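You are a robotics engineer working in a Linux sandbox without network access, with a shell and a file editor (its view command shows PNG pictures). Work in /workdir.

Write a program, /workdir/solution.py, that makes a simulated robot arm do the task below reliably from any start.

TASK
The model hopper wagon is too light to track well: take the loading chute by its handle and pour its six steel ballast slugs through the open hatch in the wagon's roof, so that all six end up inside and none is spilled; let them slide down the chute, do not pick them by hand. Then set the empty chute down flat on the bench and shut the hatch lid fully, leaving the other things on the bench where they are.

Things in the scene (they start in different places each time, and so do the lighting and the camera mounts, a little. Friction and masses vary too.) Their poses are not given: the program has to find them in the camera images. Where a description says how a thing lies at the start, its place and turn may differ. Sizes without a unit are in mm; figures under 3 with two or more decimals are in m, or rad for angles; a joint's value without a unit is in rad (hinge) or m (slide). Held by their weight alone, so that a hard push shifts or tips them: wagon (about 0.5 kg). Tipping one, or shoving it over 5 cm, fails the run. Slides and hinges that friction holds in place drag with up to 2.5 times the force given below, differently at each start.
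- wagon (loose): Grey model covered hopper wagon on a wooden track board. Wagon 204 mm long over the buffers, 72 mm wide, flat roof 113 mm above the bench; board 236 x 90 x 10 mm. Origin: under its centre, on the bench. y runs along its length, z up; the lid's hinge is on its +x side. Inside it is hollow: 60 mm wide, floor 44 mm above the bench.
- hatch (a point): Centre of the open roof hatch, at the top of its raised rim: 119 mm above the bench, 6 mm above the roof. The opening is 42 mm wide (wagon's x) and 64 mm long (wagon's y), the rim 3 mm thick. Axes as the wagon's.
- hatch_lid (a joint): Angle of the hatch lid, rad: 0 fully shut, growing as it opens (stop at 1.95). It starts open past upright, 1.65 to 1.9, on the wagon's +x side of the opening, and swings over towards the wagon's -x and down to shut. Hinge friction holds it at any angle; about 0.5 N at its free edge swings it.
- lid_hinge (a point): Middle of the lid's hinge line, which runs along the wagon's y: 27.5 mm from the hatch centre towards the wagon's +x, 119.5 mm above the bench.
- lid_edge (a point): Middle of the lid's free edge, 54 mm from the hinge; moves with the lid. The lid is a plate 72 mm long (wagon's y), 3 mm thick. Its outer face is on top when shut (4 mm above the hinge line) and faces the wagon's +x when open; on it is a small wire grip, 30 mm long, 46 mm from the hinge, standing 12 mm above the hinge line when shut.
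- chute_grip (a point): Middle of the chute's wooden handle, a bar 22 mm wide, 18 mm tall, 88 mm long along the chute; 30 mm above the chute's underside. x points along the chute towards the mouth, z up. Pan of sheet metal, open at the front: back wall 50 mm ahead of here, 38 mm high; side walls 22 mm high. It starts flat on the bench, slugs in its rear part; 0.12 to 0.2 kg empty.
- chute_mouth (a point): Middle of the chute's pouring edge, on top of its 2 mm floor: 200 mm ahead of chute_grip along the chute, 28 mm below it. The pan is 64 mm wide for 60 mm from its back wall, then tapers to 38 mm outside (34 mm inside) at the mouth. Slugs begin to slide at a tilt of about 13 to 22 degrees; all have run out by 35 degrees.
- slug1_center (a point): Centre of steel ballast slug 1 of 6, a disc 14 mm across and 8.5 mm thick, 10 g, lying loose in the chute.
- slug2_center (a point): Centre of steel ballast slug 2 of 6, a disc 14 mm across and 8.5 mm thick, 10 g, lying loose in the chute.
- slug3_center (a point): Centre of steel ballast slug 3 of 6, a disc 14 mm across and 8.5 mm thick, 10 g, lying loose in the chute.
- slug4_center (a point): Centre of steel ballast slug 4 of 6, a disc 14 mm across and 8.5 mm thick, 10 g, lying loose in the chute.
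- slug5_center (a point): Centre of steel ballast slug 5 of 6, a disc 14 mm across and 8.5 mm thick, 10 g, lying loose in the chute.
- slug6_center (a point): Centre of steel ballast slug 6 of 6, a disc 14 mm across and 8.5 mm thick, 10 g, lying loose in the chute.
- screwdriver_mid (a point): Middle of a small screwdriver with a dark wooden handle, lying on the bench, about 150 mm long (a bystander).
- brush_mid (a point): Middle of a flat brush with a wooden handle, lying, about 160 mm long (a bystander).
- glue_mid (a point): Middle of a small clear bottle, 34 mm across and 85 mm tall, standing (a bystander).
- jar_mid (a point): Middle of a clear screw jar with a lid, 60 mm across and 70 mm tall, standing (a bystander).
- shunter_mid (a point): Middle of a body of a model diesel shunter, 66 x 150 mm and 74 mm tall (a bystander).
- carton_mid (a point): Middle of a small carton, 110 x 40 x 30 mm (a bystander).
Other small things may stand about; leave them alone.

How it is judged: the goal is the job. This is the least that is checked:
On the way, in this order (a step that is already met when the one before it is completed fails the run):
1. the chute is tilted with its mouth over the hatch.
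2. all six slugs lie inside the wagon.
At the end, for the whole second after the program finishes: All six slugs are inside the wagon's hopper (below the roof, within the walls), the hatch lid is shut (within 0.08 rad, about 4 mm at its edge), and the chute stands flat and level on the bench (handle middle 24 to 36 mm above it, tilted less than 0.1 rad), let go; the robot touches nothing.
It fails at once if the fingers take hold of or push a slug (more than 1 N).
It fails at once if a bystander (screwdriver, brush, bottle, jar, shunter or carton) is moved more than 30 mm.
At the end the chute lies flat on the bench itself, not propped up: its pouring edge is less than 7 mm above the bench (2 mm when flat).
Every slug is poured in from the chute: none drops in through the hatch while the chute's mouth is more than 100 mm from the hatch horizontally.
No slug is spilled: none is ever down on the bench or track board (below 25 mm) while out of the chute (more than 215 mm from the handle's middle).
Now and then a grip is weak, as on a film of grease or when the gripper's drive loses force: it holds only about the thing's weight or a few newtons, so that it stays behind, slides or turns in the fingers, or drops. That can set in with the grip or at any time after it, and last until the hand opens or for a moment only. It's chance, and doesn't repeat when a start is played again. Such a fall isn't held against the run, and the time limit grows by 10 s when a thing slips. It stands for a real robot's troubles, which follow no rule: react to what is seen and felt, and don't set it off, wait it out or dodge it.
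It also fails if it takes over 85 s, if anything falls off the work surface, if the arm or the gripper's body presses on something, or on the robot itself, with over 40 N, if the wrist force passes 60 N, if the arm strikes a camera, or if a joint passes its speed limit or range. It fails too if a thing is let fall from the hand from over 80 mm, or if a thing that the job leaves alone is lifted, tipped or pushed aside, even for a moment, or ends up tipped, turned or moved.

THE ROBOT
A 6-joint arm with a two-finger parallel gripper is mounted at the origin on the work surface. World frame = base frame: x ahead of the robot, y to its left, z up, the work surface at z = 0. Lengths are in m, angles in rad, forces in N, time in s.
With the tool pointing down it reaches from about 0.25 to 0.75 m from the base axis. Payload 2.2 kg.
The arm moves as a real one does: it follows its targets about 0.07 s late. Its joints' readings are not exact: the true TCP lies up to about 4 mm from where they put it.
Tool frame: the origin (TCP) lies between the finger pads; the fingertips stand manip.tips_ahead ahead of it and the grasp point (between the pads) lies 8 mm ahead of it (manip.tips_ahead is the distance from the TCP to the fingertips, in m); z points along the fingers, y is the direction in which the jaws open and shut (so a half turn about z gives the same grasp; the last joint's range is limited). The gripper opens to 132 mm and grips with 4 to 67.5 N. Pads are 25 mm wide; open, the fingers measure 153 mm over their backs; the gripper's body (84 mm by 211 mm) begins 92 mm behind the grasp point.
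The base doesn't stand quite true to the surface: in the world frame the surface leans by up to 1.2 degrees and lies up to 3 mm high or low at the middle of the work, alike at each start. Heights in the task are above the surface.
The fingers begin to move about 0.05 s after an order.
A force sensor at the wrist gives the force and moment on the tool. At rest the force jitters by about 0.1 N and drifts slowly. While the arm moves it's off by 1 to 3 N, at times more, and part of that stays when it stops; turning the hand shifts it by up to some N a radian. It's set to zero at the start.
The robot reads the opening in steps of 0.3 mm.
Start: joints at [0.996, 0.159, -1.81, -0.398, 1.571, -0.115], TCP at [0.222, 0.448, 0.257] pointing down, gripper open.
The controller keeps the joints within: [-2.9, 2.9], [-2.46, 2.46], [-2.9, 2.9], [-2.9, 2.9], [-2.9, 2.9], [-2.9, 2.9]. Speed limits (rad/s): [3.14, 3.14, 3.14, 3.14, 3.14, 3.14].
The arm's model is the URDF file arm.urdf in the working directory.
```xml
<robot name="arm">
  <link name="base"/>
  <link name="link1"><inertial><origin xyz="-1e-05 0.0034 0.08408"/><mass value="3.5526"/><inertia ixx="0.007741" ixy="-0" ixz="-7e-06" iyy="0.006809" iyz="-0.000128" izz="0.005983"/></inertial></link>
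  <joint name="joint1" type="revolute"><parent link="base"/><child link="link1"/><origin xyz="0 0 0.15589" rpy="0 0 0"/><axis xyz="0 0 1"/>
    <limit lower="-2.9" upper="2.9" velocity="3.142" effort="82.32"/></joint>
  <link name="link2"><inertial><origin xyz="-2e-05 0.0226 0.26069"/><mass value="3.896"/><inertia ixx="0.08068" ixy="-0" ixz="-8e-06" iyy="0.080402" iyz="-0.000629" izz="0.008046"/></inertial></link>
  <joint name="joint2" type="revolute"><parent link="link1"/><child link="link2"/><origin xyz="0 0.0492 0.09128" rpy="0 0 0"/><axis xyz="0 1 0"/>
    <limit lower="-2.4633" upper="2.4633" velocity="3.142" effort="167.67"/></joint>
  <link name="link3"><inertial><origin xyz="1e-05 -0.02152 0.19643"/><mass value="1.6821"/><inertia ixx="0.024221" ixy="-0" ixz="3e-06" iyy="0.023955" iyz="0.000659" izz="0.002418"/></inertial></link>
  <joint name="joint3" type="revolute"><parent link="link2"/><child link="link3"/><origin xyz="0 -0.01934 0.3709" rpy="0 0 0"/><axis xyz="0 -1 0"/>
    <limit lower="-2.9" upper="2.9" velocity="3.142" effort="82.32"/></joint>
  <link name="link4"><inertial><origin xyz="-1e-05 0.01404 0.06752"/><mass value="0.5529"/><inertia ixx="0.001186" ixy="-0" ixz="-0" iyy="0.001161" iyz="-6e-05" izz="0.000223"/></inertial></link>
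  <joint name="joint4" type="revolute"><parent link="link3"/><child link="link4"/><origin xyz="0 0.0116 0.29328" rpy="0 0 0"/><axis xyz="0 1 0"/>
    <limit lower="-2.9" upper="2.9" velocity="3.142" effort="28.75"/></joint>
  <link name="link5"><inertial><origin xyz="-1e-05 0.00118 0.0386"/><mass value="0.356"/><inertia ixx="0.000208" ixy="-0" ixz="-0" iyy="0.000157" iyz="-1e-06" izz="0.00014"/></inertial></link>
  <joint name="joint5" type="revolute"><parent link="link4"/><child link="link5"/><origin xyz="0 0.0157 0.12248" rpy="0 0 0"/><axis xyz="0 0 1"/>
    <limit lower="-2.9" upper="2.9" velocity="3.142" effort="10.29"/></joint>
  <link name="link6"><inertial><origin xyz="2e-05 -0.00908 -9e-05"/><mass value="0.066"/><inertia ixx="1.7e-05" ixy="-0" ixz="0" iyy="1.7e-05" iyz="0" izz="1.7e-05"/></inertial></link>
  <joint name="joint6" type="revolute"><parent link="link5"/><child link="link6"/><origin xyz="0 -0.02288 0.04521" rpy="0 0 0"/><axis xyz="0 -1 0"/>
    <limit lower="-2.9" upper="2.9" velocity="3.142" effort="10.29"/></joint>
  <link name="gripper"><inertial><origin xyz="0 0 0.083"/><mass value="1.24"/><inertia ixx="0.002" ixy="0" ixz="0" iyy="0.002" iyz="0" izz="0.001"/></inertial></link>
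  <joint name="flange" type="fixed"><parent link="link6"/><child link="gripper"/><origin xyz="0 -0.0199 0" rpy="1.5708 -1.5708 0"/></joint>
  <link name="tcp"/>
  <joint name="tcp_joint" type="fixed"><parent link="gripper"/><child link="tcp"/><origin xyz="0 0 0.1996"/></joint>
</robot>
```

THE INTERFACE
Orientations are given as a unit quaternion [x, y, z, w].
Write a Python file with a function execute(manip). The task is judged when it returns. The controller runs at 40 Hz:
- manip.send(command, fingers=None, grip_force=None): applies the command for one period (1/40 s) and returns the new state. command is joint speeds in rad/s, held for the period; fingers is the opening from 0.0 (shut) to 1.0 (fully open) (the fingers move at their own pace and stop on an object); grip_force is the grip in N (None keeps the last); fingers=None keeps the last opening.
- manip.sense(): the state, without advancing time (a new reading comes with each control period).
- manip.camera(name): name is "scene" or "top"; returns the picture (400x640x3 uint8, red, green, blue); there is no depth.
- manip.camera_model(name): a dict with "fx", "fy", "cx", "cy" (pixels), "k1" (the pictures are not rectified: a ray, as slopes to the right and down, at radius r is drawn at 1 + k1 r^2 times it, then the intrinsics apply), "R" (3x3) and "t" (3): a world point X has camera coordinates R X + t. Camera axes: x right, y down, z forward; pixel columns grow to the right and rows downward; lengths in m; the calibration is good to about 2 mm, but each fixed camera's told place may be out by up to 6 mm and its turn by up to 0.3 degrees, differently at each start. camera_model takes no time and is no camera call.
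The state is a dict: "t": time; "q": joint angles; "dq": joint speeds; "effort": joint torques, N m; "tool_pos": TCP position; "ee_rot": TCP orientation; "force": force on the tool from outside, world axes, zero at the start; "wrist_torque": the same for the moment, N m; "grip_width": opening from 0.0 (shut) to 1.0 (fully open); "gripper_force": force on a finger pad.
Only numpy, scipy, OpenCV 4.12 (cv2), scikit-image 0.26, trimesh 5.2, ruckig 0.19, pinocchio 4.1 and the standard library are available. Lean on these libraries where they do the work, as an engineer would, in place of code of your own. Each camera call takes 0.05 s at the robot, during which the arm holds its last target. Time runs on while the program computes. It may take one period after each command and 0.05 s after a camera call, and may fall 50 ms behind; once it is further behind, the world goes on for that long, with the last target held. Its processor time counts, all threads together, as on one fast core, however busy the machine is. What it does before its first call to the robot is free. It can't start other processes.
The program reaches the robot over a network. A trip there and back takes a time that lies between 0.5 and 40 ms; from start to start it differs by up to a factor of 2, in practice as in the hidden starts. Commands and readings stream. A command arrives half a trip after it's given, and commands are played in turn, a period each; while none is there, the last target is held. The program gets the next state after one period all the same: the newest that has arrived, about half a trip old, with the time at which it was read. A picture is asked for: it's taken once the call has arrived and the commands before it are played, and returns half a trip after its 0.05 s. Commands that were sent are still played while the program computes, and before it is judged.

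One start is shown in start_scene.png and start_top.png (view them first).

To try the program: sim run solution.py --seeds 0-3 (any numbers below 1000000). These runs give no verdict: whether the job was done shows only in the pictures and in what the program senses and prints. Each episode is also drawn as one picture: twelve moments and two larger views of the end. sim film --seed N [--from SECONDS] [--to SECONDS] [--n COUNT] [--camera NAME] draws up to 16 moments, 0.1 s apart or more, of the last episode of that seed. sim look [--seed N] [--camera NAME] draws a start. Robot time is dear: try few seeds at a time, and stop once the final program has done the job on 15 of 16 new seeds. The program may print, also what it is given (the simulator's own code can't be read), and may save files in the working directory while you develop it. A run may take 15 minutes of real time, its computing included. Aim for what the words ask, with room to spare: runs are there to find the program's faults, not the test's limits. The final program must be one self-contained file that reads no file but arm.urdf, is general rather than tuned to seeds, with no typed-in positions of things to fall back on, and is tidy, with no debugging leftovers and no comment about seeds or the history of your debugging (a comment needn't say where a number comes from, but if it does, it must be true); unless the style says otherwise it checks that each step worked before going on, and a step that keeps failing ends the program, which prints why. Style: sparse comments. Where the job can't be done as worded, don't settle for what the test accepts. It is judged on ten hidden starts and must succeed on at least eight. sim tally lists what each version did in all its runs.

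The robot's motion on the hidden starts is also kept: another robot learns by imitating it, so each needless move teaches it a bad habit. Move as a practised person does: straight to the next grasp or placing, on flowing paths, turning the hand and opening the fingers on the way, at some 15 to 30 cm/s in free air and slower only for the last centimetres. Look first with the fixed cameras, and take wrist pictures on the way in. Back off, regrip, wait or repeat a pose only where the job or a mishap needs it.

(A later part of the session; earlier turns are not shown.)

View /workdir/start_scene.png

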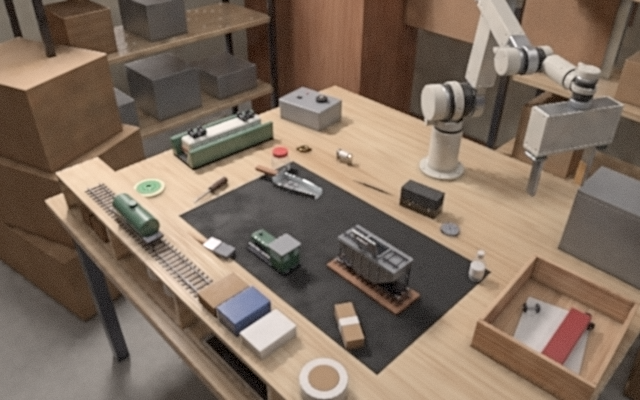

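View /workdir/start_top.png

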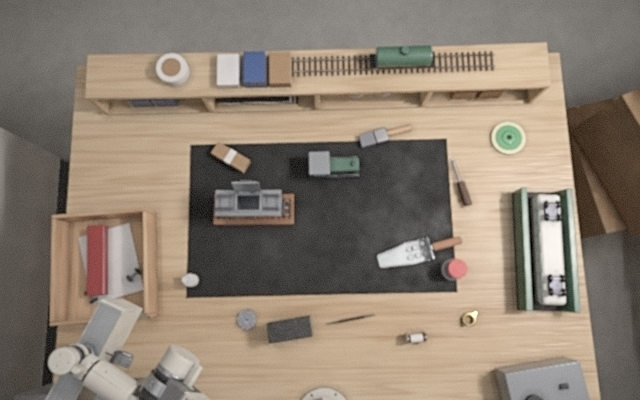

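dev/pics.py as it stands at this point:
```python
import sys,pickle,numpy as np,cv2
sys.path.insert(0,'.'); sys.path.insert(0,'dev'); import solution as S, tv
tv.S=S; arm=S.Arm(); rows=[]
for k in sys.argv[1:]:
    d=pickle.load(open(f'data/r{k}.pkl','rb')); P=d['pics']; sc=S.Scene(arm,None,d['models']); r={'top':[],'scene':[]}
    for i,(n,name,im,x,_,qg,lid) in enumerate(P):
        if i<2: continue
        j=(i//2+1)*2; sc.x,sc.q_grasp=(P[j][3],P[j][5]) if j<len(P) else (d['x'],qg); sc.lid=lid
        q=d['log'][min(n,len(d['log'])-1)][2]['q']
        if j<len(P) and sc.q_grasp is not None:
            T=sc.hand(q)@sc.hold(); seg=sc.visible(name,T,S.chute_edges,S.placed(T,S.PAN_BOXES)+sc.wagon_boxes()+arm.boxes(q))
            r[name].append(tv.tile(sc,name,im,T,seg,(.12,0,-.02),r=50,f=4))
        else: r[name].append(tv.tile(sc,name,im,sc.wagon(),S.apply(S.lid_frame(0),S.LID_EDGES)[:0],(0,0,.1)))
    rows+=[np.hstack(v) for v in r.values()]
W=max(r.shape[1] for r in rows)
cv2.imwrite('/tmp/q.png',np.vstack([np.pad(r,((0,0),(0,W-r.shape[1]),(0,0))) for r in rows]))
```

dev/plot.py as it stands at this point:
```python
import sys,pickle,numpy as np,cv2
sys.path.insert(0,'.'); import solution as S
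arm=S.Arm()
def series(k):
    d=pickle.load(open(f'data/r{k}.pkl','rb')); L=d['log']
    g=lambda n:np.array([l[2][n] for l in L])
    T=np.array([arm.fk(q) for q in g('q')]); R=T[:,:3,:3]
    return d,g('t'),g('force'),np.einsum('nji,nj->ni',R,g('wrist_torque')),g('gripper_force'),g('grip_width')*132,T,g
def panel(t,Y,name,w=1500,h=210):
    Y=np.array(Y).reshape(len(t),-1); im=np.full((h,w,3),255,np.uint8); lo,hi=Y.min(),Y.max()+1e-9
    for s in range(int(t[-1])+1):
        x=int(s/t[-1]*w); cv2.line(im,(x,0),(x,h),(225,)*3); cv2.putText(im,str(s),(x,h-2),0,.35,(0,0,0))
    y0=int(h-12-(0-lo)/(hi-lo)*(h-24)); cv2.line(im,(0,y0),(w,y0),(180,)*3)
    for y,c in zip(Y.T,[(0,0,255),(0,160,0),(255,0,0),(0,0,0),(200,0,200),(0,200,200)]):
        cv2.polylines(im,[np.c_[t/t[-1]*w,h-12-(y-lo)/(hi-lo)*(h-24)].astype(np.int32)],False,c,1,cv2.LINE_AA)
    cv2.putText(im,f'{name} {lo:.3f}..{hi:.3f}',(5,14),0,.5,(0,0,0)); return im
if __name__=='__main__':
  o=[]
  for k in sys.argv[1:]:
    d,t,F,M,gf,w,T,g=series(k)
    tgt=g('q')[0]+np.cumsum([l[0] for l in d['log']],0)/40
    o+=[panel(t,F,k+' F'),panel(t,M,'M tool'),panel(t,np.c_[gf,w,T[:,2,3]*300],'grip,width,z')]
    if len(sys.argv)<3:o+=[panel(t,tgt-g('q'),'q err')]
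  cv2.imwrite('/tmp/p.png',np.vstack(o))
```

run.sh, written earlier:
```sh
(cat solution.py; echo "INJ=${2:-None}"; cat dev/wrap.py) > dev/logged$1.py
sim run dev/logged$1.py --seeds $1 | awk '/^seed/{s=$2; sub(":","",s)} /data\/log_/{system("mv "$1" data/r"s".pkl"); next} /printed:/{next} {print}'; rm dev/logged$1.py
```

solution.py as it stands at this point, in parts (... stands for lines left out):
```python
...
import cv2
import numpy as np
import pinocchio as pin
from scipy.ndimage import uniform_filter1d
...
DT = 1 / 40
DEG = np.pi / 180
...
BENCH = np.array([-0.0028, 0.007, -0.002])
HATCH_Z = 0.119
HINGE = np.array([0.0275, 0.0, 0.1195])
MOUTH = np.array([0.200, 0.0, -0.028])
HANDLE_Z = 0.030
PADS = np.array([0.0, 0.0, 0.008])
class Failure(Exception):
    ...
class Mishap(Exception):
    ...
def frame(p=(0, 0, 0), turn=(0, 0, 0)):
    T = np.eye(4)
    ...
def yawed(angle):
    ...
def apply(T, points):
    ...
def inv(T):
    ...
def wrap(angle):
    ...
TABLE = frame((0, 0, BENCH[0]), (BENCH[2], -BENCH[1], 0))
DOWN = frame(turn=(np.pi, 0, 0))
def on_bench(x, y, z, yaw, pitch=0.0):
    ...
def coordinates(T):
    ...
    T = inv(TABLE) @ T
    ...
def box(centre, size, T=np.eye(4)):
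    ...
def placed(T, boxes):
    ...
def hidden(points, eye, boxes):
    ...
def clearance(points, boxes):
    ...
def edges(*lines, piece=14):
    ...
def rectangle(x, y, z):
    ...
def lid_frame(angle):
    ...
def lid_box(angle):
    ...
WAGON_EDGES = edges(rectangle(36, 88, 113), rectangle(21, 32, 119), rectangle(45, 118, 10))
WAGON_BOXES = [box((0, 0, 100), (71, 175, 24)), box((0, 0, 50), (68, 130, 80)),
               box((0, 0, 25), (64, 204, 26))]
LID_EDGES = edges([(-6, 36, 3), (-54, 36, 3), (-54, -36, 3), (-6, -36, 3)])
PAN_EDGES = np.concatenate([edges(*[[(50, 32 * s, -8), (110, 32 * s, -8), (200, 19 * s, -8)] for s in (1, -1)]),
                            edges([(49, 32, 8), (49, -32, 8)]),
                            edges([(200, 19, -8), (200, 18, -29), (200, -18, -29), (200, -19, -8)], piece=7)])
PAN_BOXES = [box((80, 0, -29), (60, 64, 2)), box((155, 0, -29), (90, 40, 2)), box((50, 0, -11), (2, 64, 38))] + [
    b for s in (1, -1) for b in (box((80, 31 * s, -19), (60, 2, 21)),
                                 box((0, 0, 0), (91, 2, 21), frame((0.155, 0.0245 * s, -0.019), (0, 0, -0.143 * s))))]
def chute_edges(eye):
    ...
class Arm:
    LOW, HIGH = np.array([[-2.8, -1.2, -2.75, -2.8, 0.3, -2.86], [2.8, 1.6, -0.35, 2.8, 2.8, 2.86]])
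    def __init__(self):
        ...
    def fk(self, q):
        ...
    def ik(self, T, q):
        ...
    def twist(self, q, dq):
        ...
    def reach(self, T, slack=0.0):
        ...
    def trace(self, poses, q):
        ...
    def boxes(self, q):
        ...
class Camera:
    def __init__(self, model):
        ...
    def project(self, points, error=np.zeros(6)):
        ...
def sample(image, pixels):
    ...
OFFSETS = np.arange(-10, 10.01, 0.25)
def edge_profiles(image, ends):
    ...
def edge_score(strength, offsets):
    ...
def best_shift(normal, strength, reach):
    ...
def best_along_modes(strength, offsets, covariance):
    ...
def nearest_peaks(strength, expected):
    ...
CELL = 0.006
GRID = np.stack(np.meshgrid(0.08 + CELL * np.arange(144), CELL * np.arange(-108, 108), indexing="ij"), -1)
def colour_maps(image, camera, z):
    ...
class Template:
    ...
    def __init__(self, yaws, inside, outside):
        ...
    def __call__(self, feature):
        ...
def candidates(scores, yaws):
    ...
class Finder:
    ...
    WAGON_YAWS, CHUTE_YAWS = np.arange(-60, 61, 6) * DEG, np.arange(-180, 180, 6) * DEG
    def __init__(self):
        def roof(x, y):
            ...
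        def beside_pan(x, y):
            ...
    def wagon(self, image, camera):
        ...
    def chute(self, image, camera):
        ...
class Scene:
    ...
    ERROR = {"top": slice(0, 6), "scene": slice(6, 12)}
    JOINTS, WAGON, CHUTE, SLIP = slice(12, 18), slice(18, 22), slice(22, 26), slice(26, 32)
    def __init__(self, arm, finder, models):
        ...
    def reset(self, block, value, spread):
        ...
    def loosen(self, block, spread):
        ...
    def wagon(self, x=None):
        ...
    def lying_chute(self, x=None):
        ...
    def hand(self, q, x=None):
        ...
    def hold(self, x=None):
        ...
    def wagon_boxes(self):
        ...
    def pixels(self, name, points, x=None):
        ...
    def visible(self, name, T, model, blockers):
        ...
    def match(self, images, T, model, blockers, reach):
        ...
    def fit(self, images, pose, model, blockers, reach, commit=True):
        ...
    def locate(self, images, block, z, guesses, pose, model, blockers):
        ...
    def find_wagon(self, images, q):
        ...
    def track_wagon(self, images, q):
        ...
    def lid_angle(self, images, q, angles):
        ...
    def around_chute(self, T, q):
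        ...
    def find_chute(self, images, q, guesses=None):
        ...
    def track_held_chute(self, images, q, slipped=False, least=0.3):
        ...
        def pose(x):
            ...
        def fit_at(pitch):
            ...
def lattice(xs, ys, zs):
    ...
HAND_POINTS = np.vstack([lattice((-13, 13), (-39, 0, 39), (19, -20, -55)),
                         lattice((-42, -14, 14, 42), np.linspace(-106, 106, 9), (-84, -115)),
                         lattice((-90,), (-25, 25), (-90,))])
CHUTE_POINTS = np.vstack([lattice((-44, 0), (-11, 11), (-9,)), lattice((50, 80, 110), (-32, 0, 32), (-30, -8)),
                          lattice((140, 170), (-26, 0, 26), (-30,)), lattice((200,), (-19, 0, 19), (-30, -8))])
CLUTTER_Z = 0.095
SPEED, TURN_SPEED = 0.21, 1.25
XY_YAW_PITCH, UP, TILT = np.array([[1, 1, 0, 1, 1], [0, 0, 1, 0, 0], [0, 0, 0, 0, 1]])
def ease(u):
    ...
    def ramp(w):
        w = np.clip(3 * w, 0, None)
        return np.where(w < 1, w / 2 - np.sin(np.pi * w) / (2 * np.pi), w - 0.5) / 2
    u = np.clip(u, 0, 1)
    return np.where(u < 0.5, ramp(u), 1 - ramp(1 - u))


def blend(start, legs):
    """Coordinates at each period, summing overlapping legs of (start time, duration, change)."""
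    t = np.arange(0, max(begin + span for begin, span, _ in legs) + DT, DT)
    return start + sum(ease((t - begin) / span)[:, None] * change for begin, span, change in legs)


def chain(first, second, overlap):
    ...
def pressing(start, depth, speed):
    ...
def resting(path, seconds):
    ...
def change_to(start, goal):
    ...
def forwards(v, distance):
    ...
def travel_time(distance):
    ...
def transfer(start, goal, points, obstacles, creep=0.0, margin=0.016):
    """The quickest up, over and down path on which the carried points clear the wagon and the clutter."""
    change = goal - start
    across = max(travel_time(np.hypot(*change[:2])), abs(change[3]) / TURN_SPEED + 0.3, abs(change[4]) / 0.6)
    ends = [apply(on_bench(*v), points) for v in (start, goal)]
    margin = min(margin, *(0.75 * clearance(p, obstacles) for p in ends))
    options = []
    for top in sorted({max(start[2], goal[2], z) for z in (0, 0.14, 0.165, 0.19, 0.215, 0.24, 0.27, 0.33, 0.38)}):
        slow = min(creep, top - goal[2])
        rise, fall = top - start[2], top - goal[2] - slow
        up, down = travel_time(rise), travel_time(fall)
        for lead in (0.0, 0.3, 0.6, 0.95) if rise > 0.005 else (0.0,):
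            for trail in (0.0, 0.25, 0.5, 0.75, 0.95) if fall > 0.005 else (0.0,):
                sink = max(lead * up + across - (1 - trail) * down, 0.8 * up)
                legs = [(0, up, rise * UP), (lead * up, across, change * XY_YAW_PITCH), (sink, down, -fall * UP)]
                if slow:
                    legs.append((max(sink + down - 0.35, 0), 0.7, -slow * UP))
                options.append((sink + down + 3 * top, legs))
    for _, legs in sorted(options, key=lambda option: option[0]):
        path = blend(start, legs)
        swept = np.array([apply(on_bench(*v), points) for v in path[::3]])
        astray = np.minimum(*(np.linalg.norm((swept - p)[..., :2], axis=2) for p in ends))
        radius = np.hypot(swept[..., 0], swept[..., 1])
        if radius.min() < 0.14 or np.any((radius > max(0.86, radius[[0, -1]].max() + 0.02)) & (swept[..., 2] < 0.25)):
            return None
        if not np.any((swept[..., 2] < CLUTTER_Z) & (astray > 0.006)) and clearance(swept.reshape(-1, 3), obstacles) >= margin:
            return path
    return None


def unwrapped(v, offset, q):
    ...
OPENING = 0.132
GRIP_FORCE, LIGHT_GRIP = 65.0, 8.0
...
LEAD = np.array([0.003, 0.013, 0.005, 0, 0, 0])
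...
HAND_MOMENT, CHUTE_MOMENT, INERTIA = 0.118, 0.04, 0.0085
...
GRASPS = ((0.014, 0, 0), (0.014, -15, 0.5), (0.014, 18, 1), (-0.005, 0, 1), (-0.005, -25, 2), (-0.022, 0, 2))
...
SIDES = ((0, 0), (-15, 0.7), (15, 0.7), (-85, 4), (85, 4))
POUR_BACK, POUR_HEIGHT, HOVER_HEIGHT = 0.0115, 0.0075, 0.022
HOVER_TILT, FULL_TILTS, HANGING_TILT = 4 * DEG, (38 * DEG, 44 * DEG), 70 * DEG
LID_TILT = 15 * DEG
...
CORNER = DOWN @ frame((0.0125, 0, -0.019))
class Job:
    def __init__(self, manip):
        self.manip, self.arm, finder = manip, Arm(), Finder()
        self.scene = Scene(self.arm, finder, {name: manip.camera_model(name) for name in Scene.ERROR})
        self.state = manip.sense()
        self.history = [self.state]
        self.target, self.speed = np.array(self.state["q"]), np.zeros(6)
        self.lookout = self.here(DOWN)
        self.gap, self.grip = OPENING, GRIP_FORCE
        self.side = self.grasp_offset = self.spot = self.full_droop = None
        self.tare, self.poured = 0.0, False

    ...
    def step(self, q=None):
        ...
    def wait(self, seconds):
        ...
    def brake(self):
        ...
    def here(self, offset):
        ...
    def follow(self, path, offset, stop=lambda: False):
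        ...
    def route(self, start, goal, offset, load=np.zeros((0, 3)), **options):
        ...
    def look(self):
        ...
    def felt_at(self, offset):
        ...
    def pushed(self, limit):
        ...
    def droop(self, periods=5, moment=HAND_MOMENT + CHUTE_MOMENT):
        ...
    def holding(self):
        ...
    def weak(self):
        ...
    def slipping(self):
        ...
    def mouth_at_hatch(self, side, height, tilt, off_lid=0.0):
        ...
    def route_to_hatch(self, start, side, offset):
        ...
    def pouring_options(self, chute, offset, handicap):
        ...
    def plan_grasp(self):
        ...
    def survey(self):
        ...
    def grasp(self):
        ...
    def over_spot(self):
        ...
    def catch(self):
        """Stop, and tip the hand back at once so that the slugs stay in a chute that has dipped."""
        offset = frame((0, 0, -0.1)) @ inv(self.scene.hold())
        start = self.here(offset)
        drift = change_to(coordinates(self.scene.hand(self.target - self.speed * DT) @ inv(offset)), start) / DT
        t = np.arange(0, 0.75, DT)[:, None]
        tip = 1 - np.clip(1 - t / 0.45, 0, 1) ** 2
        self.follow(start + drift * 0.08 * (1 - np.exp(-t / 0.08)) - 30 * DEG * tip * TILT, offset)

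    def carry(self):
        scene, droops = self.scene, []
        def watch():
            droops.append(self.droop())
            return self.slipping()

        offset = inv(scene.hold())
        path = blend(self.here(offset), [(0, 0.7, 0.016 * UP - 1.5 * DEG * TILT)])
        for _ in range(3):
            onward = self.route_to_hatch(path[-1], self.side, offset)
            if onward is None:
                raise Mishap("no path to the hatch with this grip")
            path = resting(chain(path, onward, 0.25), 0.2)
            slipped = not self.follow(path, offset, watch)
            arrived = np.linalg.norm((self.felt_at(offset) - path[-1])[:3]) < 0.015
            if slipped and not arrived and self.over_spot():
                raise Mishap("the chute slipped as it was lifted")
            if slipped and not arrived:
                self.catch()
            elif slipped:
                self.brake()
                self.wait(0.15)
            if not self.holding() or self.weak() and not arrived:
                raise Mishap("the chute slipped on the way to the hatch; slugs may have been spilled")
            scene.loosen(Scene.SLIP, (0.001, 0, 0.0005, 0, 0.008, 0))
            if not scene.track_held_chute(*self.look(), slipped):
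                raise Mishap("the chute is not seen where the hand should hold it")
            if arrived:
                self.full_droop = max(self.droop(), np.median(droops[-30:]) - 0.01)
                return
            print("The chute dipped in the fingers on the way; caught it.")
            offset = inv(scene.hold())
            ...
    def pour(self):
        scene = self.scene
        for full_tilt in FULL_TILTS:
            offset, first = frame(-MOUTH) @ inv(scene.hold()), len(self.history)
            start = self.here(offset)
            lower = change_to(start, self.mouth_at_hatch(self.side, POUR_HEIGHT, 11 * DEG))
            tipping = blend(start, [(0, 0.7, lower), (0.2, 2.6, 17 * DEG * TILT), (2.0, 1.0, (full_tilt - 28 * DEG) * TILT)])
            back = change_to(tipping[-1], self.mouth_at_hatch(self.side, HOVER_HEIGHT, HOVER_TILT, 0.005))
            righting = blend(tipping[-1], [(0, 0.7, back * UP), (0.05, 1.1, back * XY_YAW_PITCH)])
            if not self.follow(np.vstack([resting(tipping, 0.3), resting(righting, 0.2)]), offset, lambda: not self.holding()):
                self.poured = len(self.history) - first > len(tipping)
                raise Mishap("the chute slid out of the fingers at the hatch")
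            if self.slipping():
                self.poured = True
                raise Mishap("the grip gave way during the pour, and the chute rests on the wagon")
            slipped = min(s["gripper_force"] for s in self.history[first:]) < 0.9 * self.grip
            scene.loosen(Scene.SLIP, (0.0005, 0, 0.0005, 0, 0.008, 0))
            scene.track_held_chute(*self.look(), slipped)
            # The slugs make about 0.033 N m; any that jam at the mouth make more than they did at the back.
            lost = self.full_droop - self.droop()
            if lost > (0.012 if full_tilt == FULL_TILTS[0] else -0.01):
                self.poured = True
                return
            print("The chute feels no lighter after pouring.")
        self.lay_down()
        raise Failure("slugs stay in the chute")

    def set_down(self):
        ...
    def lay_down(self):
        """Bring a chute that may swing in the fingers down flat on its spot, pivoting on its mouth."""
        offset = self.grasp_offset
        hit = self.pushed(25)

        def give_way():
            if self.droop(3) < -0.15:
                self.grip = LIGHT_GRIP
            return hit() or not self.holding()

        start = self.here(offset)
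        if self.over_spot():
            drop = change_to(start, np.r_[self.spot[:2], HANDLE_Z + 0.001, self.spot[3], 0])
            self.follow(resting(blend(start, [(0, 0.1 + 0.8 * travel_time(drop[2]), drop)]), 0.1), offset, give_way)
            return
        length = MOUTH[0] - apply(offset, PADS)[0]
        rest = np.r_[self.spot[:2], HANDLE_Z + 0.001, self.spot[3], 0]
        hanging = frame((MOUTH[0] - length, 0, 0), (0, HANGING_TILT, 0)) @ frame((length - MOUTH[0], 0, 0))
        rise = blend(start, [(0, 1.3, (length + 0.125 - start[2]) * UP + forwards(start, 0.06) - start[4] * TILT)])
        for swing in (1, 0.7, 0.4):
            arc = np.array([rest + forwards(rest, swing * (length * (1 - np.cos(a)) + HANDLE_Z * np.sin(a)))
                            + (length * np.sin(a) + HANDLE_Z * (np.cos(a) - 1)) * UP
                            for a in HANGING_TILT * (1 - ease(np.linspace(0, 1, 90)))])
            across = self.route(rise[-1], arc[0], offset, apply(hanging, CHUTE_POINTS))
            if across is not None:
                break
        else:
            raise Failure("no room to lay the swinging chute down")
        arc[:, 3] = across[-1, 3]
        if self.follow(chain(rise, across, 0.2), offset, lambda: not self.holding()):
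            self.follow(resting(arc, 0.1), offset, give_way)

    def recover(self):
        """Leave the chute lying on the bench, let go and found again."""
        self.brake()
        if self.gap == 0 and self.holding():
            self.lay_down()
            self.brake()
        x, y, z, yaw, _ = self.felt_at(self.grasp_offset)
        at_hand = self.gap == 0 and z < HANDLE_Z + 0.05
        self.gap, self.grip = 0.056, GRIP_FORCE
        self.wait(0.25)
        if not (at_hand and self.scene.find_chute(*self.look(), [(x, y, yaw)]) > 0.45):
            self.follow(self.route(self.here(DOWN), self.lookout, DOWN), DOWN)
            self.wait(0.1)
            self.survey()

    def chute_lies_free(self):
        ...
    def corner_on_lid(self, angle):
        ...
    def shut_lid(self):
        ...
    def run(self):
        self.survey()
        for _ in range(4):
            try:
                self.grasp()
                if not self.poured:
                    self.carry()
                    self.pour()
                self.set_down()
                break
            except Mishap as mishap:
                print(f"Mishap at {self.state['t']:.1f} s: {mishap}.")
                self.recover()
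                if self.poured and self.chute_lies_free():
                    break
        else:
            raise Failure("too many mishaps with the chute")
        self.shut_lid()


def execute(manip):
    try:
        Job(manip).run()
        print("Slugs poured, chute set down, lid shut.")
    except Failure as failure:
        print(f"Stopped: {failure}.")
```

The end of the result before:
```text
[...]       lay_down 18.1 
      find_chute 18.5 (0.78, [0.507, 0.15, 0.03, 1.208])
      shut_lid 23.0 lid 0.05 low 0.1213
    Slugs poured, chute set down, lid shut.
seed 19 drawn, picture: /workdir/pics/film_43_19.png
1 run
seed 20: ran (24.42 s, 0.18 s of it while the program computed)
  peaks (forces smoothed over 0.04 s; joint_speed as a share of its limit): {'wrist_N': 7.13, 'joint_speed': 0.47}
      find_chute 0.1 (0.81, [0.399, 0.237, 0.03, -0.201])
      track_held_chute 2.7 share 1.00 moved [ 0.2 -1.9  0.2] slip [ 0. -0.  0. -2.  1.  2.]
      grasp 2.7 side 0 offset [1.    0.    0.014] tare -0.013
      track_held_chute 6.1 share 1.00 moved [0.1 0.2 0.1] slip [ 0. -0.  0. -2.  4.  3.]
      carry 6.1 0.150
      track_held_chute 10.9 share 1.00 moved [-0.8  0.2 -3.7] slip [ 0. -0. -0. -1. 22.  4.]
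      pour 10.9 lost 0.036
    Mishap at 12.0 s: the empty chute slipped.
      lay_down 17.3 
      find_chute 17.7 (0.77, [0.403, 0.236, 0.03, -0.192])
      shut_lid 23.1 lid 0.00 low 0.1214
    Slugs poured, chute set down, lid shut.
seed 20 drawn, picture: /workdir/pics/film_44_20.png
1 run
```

```bash
cd /workdir; sim film --seed 18 --from 4.8 --to 6.3 --n 12 --camera scene; sim film --seed 19 --from 11.5 --to 18.5 --n 12 --camera scene; python dev/pics.py 18; python dev/plot.py 18 19 20
```

View /tmp/q.png

View /workdir/pics/film_42_18.png

View /tmp/p.png

```text
picture: /workdir/pics/part_0_18.png
picture: /workdir/pics/part_1_19.png
```

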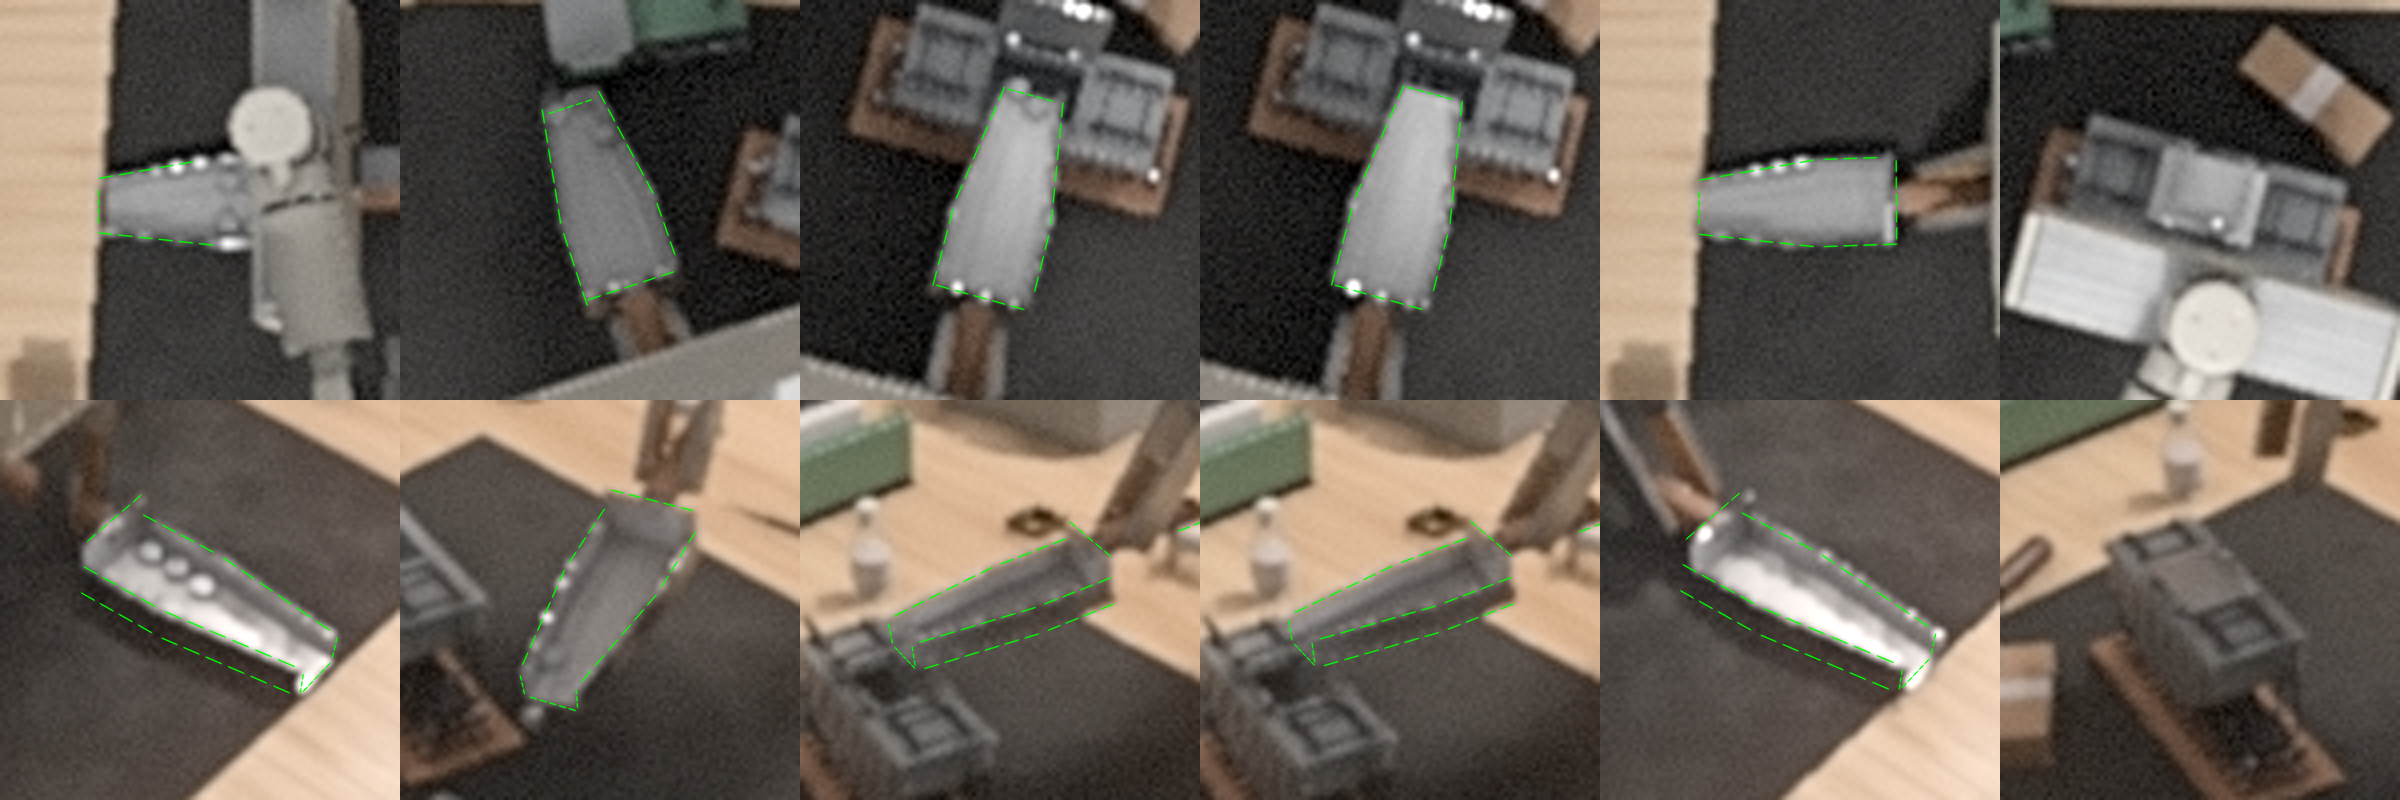

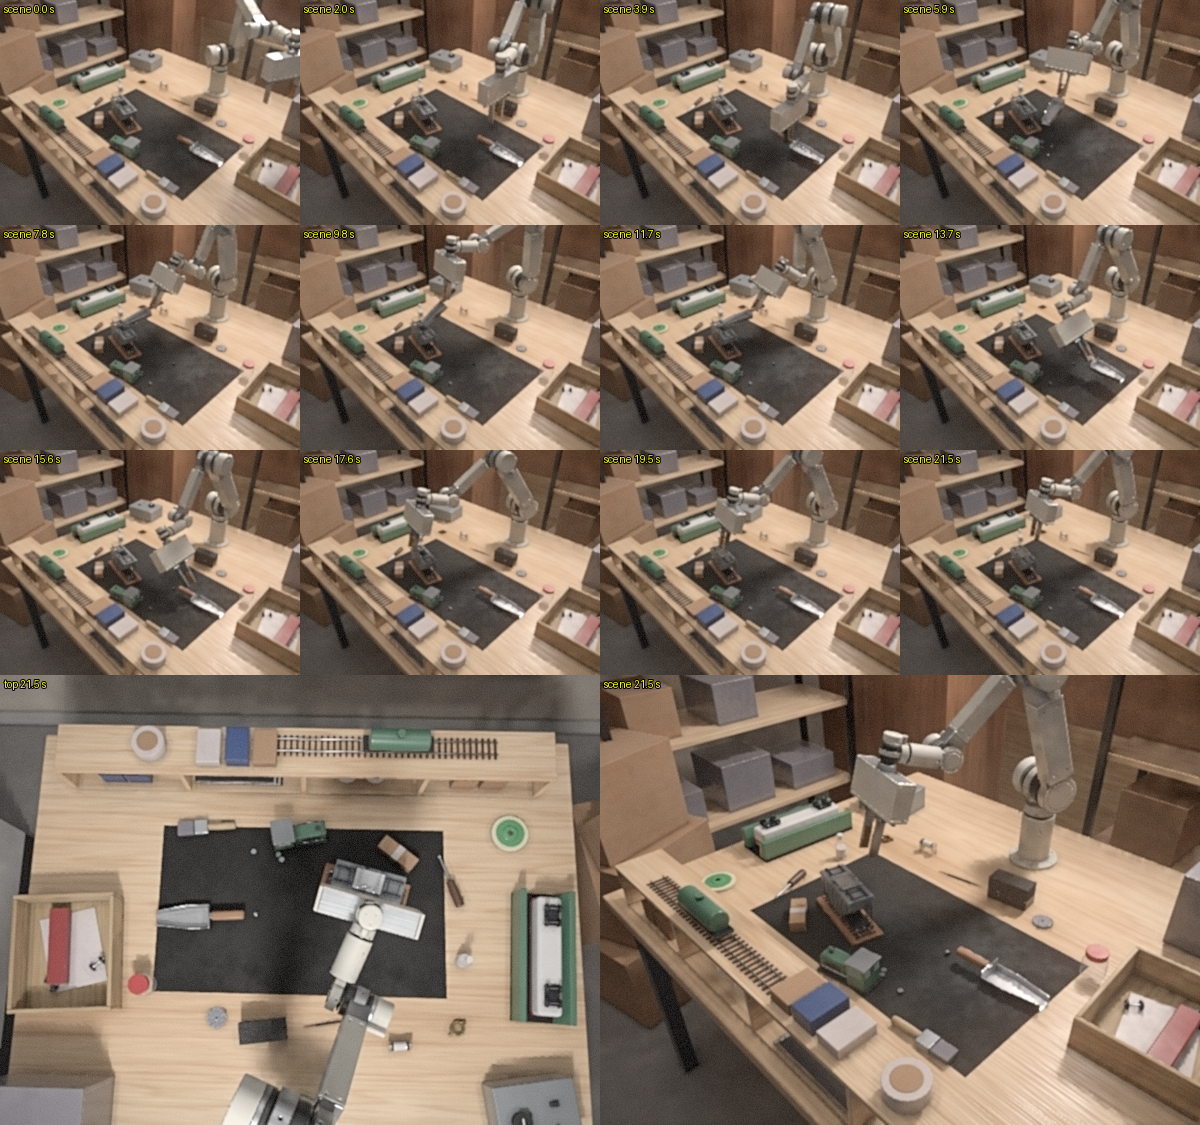

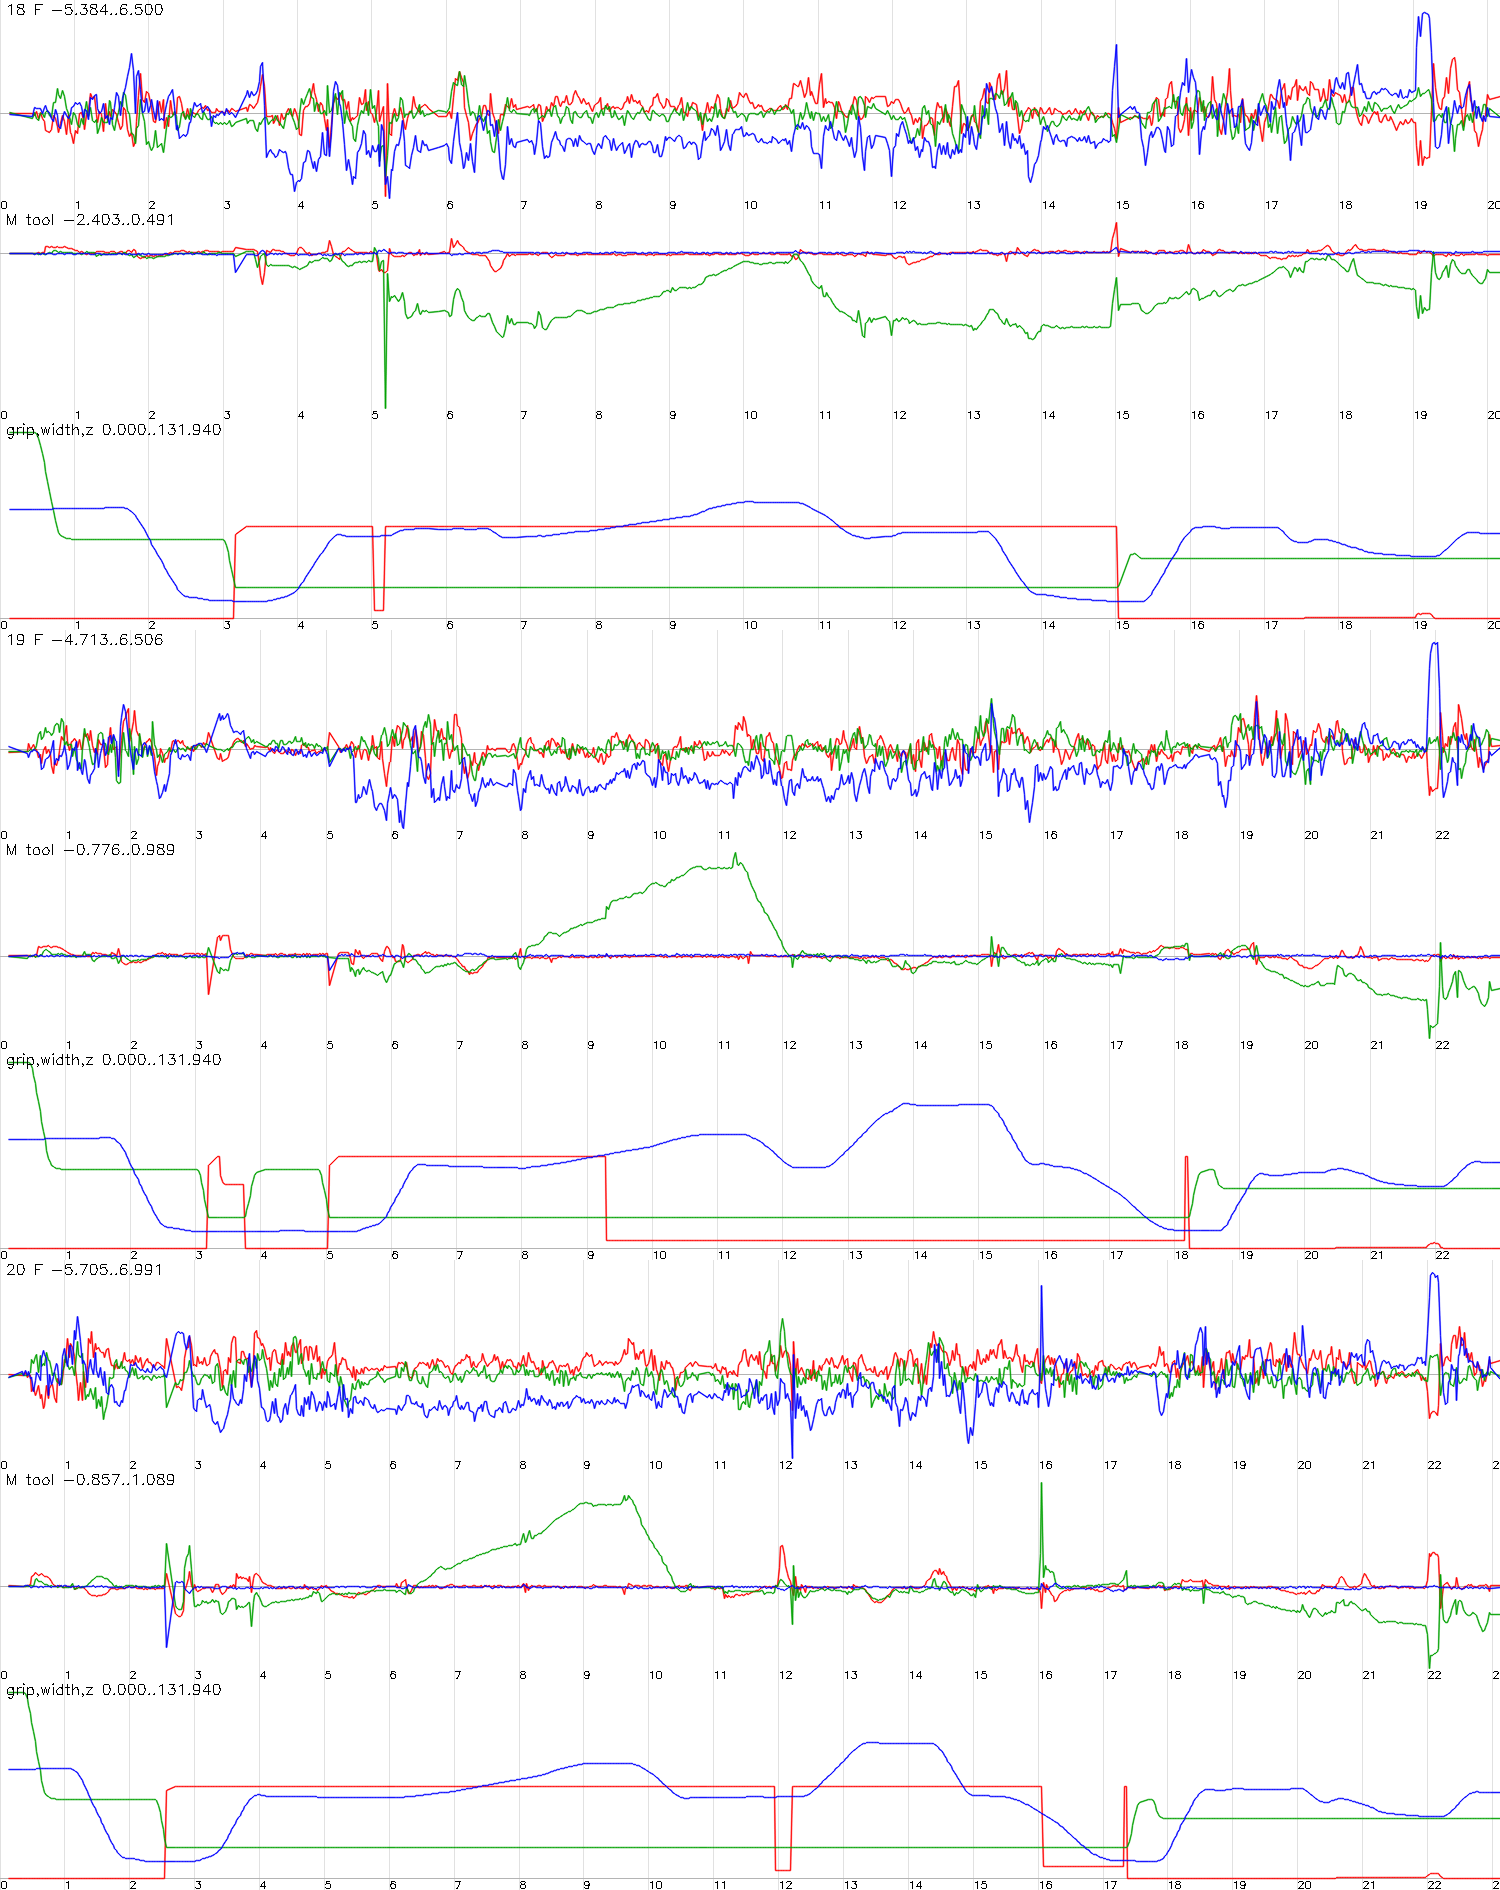

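```bash
cd /workdir; python - <<'E'
s=open('dev/p2.py').read()
s=s.replace('''        offset = frame((0, 0, -0.1)) @ inv(self.scene.hold())''','''        offset = frame((0, 0, -0.17)) @ inv(self.scene.hold())''')
s=s.replace('''        t = np.arange(0, 0.75, DT)[:, None]
        tip = 1 - np.clip(1 - t / 0.45, 0, 1) ** 2
        self.follow(start + drift * 0.08 * (1 - np.exp(-t / 0.08)) - 30 * DEG * tip * TILT, offset)
''','''        t = np.arange(0, 0.9, DT)[:, None]
        self.follow(start + drift * 0.08 * (1 - np.exp(-t / 0.08)) - 50 * DEG * dash(t / 0.65) * TILT, offset)
''')
s=s.replace('''def blend(''','''def dash(u):
    """0 to 1, starting at full speed."""
    return 1 - np.clip(1 - u, 0, 1) ** 2


def blend(''')
s=s.replace('''        slow = min(creep, top - goal[2])
''','''        slow = creep if top - goal[2] > creep else 0
''')
s=s.replace('''            if onward is None:
                raise Mishap("no path to the hatch with this grip")''','''            if onward is None:
                self.set_down()
                raise Mishap("no path to the hatch with this grip")''')
s=s.replace('''            if slipped and not arrived and self.over_spot():
                raise Mishap("the chute slipped as it was lifted")
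            if slipped and not arrived:
                self.catch()
''','''            if slipped and self.over_spot() and self.felt_at(offset)[2] < HANDLE_Z + 0.07:
                raise Mishap("the chute slipped as it was lifted")
            if slipped and not arrived:
                self.catch()
                self.doubtful = True
                print("The chute dipped in the fingers on the way to the hatch.")
''')
s=s.replace('''                raise Mishap("the chute slipped on the way to the hatch; slugs may have been spilled")
''','''                self.lay_down()
                self.release()
                raise Failure("the grip gave way in the air, and the slugs ran out of the chute")
''')
s=s.replace('''            print("The chute dipped in the fingers on the way; caught it.")
''','')
s=s.replace('''                raise Mishap("the chute is not seen where the hand should hold it")''','''                self.set_down()
                raise Mishap("the chute is not seen where the hand should hold it")''')
s=s.replace('''        self.lay_down()
        raise Failure("slugs stay in the chute")''','''        self.set_down()
        raise Failure("slugs stay in the chute")''')
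s=s.replace('''                self.poured = len(self.history) - first > len(tipping)
''','''                self.poured = self.doubtful = True
''')
s=s.replace('''        start = self.here(offset)
        if self.over_spot():
            drop = change_to(start, np.r_[self.spot[:2], HANDLE_Z + 0.001, self.spot[3], 0])
            self.follow(resting(blend(start, [(0, 0.1 + 0.8 * travel_time(drop[2]), drop)]), 0.1), offset, give_way)
            return
        length = MOUTH[0] - apply(offset, PADS)[0]
        rest = np.r_[self.spot[:2], HANDLE_Z + 0.001, self.spot[3], 0]
''','''        rest = np.r_[self.spot[:2], HANDLE_Z + 0.001, self.spot[3], 0]
        if self.over_spot():
            start = self.here(offset)
            span = 0.1 + abs(start[2] - rest[2]) / 0.2
            self.follow(start + dash(np.arange(0, span + 0.15, DT) / span)[:, None] * change_to(start, rest), offset, give_way)
            return
        self.brake()
        start, length = self.here(offset), MOUTH[0] - apply(offset, PADS)[0]
''')
s=s.replace('''        offset = self.grasp_offset
        hit = self.pushed(25)
''','''        if self.gap or not self.holding():
            return
        offset, hit = self.grasp_offset, self.pushed(25)
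''')
s=s.replace('''    def recover(self):
        """Leave the chute lying on the bench, let go and found again."""
        self.brake()
        if self.gap == 0 and self.holding():
            self.lay_down()
            self.brake()
        x, y, z, yaw, _ = self.felt_at(self.grasp_offset)
        at_hand = self.gap == 0 and z < HANDLE_Z + 0.05
        self.gap, self.grip = 0.056, GRIP_FORCE
        self.wait(0.25)
''','''    def release(self):
        self.brake()
        self.gap = 0.056
        self.wait(0.2)

    def recover(self):
        """Leave the chute lying on the bench, let go and found again."""
        self.lay_down()
        x, y, z, yaw, _ = self.felt_at(self.grasp_offset)
        at_hand = self.gap == 0 and z < HANDLE_Z + 0.05
        self.release()
''')
s=s.replace("self.tare, self.poured = 0.0, False","self.tare, self.poured, self.doubtful = 0.0, False, False")
s=s.replace('''        self.shut_lid()


def execute''','''        self.shut_lid()
        print("Chute set down and lid shut;", "slugs may have been spilled in a slip." if self.doubtful else "slugs poured.")


def execute''').replace('''        print("Slugs poured, chute set down, lid shut.")
''','')
open('dev/p2.py','w').write(s)
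E
cat dev/p1.py dev/p2.py > solution.py
bash dev/run.sh 18 '("carry",1.7,0.14,5)'; bash dev/run.sh 21 '("carry",0.85,99,5)'; bash dev/run.sh 22 '("pour",0.4,0.2,5)'
```

View /workdir/pics/part_1_19.png

```text
seed 18: ran (33.47 s, 0.53 s of it while the program computed)
  peaks (forces smoothed over 0.04 s; joint_speed as a share of its limit): {'wrist_N': 8.02, 'joint_speed': 0.78}
      find_chute 0.1 (0.81, [0.528, 0.188, 0.03, 1.629])
      track_held_chute 3.2 share 1.00 moved [-0.8  0.3  0.8] slip [ 0.  0.  0.  3. -1. -1.]
      grasp 3.2 side 0 offset [1.    0.    0.014] tare 0.001
      catch 5.8 
    The chute dipped in the fingers on the way to the hatch.
      track_held_chute 5.9 share 1.00 moved [  30.9   20.9 -133.7] slip [ -5.  -0.   1.   3. 744.  -0.]
      track_wagon 8.7 [ 0.   0.2 -0.2  1. ]
      set_down 8.7 0.0224
    Mishap at 8.7 s: no path to the hatch with this grip.
      lay_down 8.7 
      find_chute 11.3 (0.73, [0.529, 0.193, 0.03, 1.623])
      track_held_chute 14.4 share 1.00 moved [-0.6 -0.1 -0.1] slip [ 0.  0. -0.  3.  0.  0.]
      grasp 14.4 side 0 offset [1.    0.    0.014] tare -0.002
    Mishap at 15.0 s: the chute slipped as it was lifted.
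      lay_down 15.4 
      find_chute 15.8 (0.71, [0.534, 0.197, 0.032, 1.652])
      track_held_chute 16.5 share 1.00 moved [-0.1  1.   1.8] slip [ 1. -0.  0.  0. -5.  1.]
      grasp 16.5 side 0 offset [1.    0.    0.014] tare 0.003
      track_held_chute 19.4 share 1.00 moved [-6.5 -0.1  0.6] slip [ -1.  -0.  -0.   0. -14.  -1.]
      carry 19.4 0.157
      track_held_chute 24.2 share 1.00 moved [-3.4  0.4 -6.1] slip [-2.  0. -2.  0.  9. -1.]
      pour 24.2 lost 0.060
      track_wagon 27.1 [ 0.1 -0.  -0.2  1.3]
      set_down 27.1 0.034
      shut_lid 32.1 lid 0.05 low 0.1217
    Chute set down and lid shut; slugs may have been spilled in a slip.
seed 18 drawn, picture: /workdir/pics/film_45_18.png
1 run
seed 21: ran (10.41 s, 0.17 s of it while the program computed)
  peaks (forces smoothed over 0.04 s; joint_speed as a share of its limit): {'wrist_N': 51.86, 'joint_speed': 0.66}
      find_chute 0.1 (0.79, [0.415, -0.099, 0.03, -1.312])
      track_held_chute 4.2 share 1.00 moved [ 2.3  0.6 -0.7] slip [ 0.  0. -0. -2.  1. -2.]
      grasp 4.2 side 0 offset [-1.     0.     0.014] tare -0.007
      catch 5.9 
    The chute dipped in the fingers on the way to the hatch.
      lay_down 8.8 
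    Stopped: the grip gave way in the air, and the slugs ran out of the chute.
seed 21 drawn, picture: /workdir/pics/film_46_21.png
1 run
seed 22: ran (21.64 s, 0.33 s of it while the program computed)
  peaks (forces smoothed over 0.04 s; joint_speed as a share of its limit): {'wrist_N': 7.18, 'joint_speed': 0.48}
      find_chute 0.1 (0.78, [0.603, 0.124, 0.031, 2.368])
      track_held_chute 3.7 share 1.00 moved [0.  0.3 0.2] slip [ 0. -0.  0.  3. -0.  1.]
      grasp 3.7 side 0 offset [1.    0.    0.014] tare -0.028
      track_held_chute 6.8 share 1.00 moved [-4.8  7.8 -1.7] slip [1. 1. 0. 3. 4. 6.]
      carry 6.8 0.162
      track_held_chute 11.7 share 1.00 moved [-2.8 -2.8 -8.3] slip [-0. -0. -1. -1. 46. -2.]
      pour 11.7 lost 0.030
      track_wagon 15.2 [ 0.1 -0.1  0.1  0.5]
      set_down 15.2 0.0296
      shut_lid 20.3 lid 0.05 low 0.1207
    Chute set down and lid shut; slugs poured.
seed 22 drawn, picture: /workdir/pics/film_47_22.png
1 run
```

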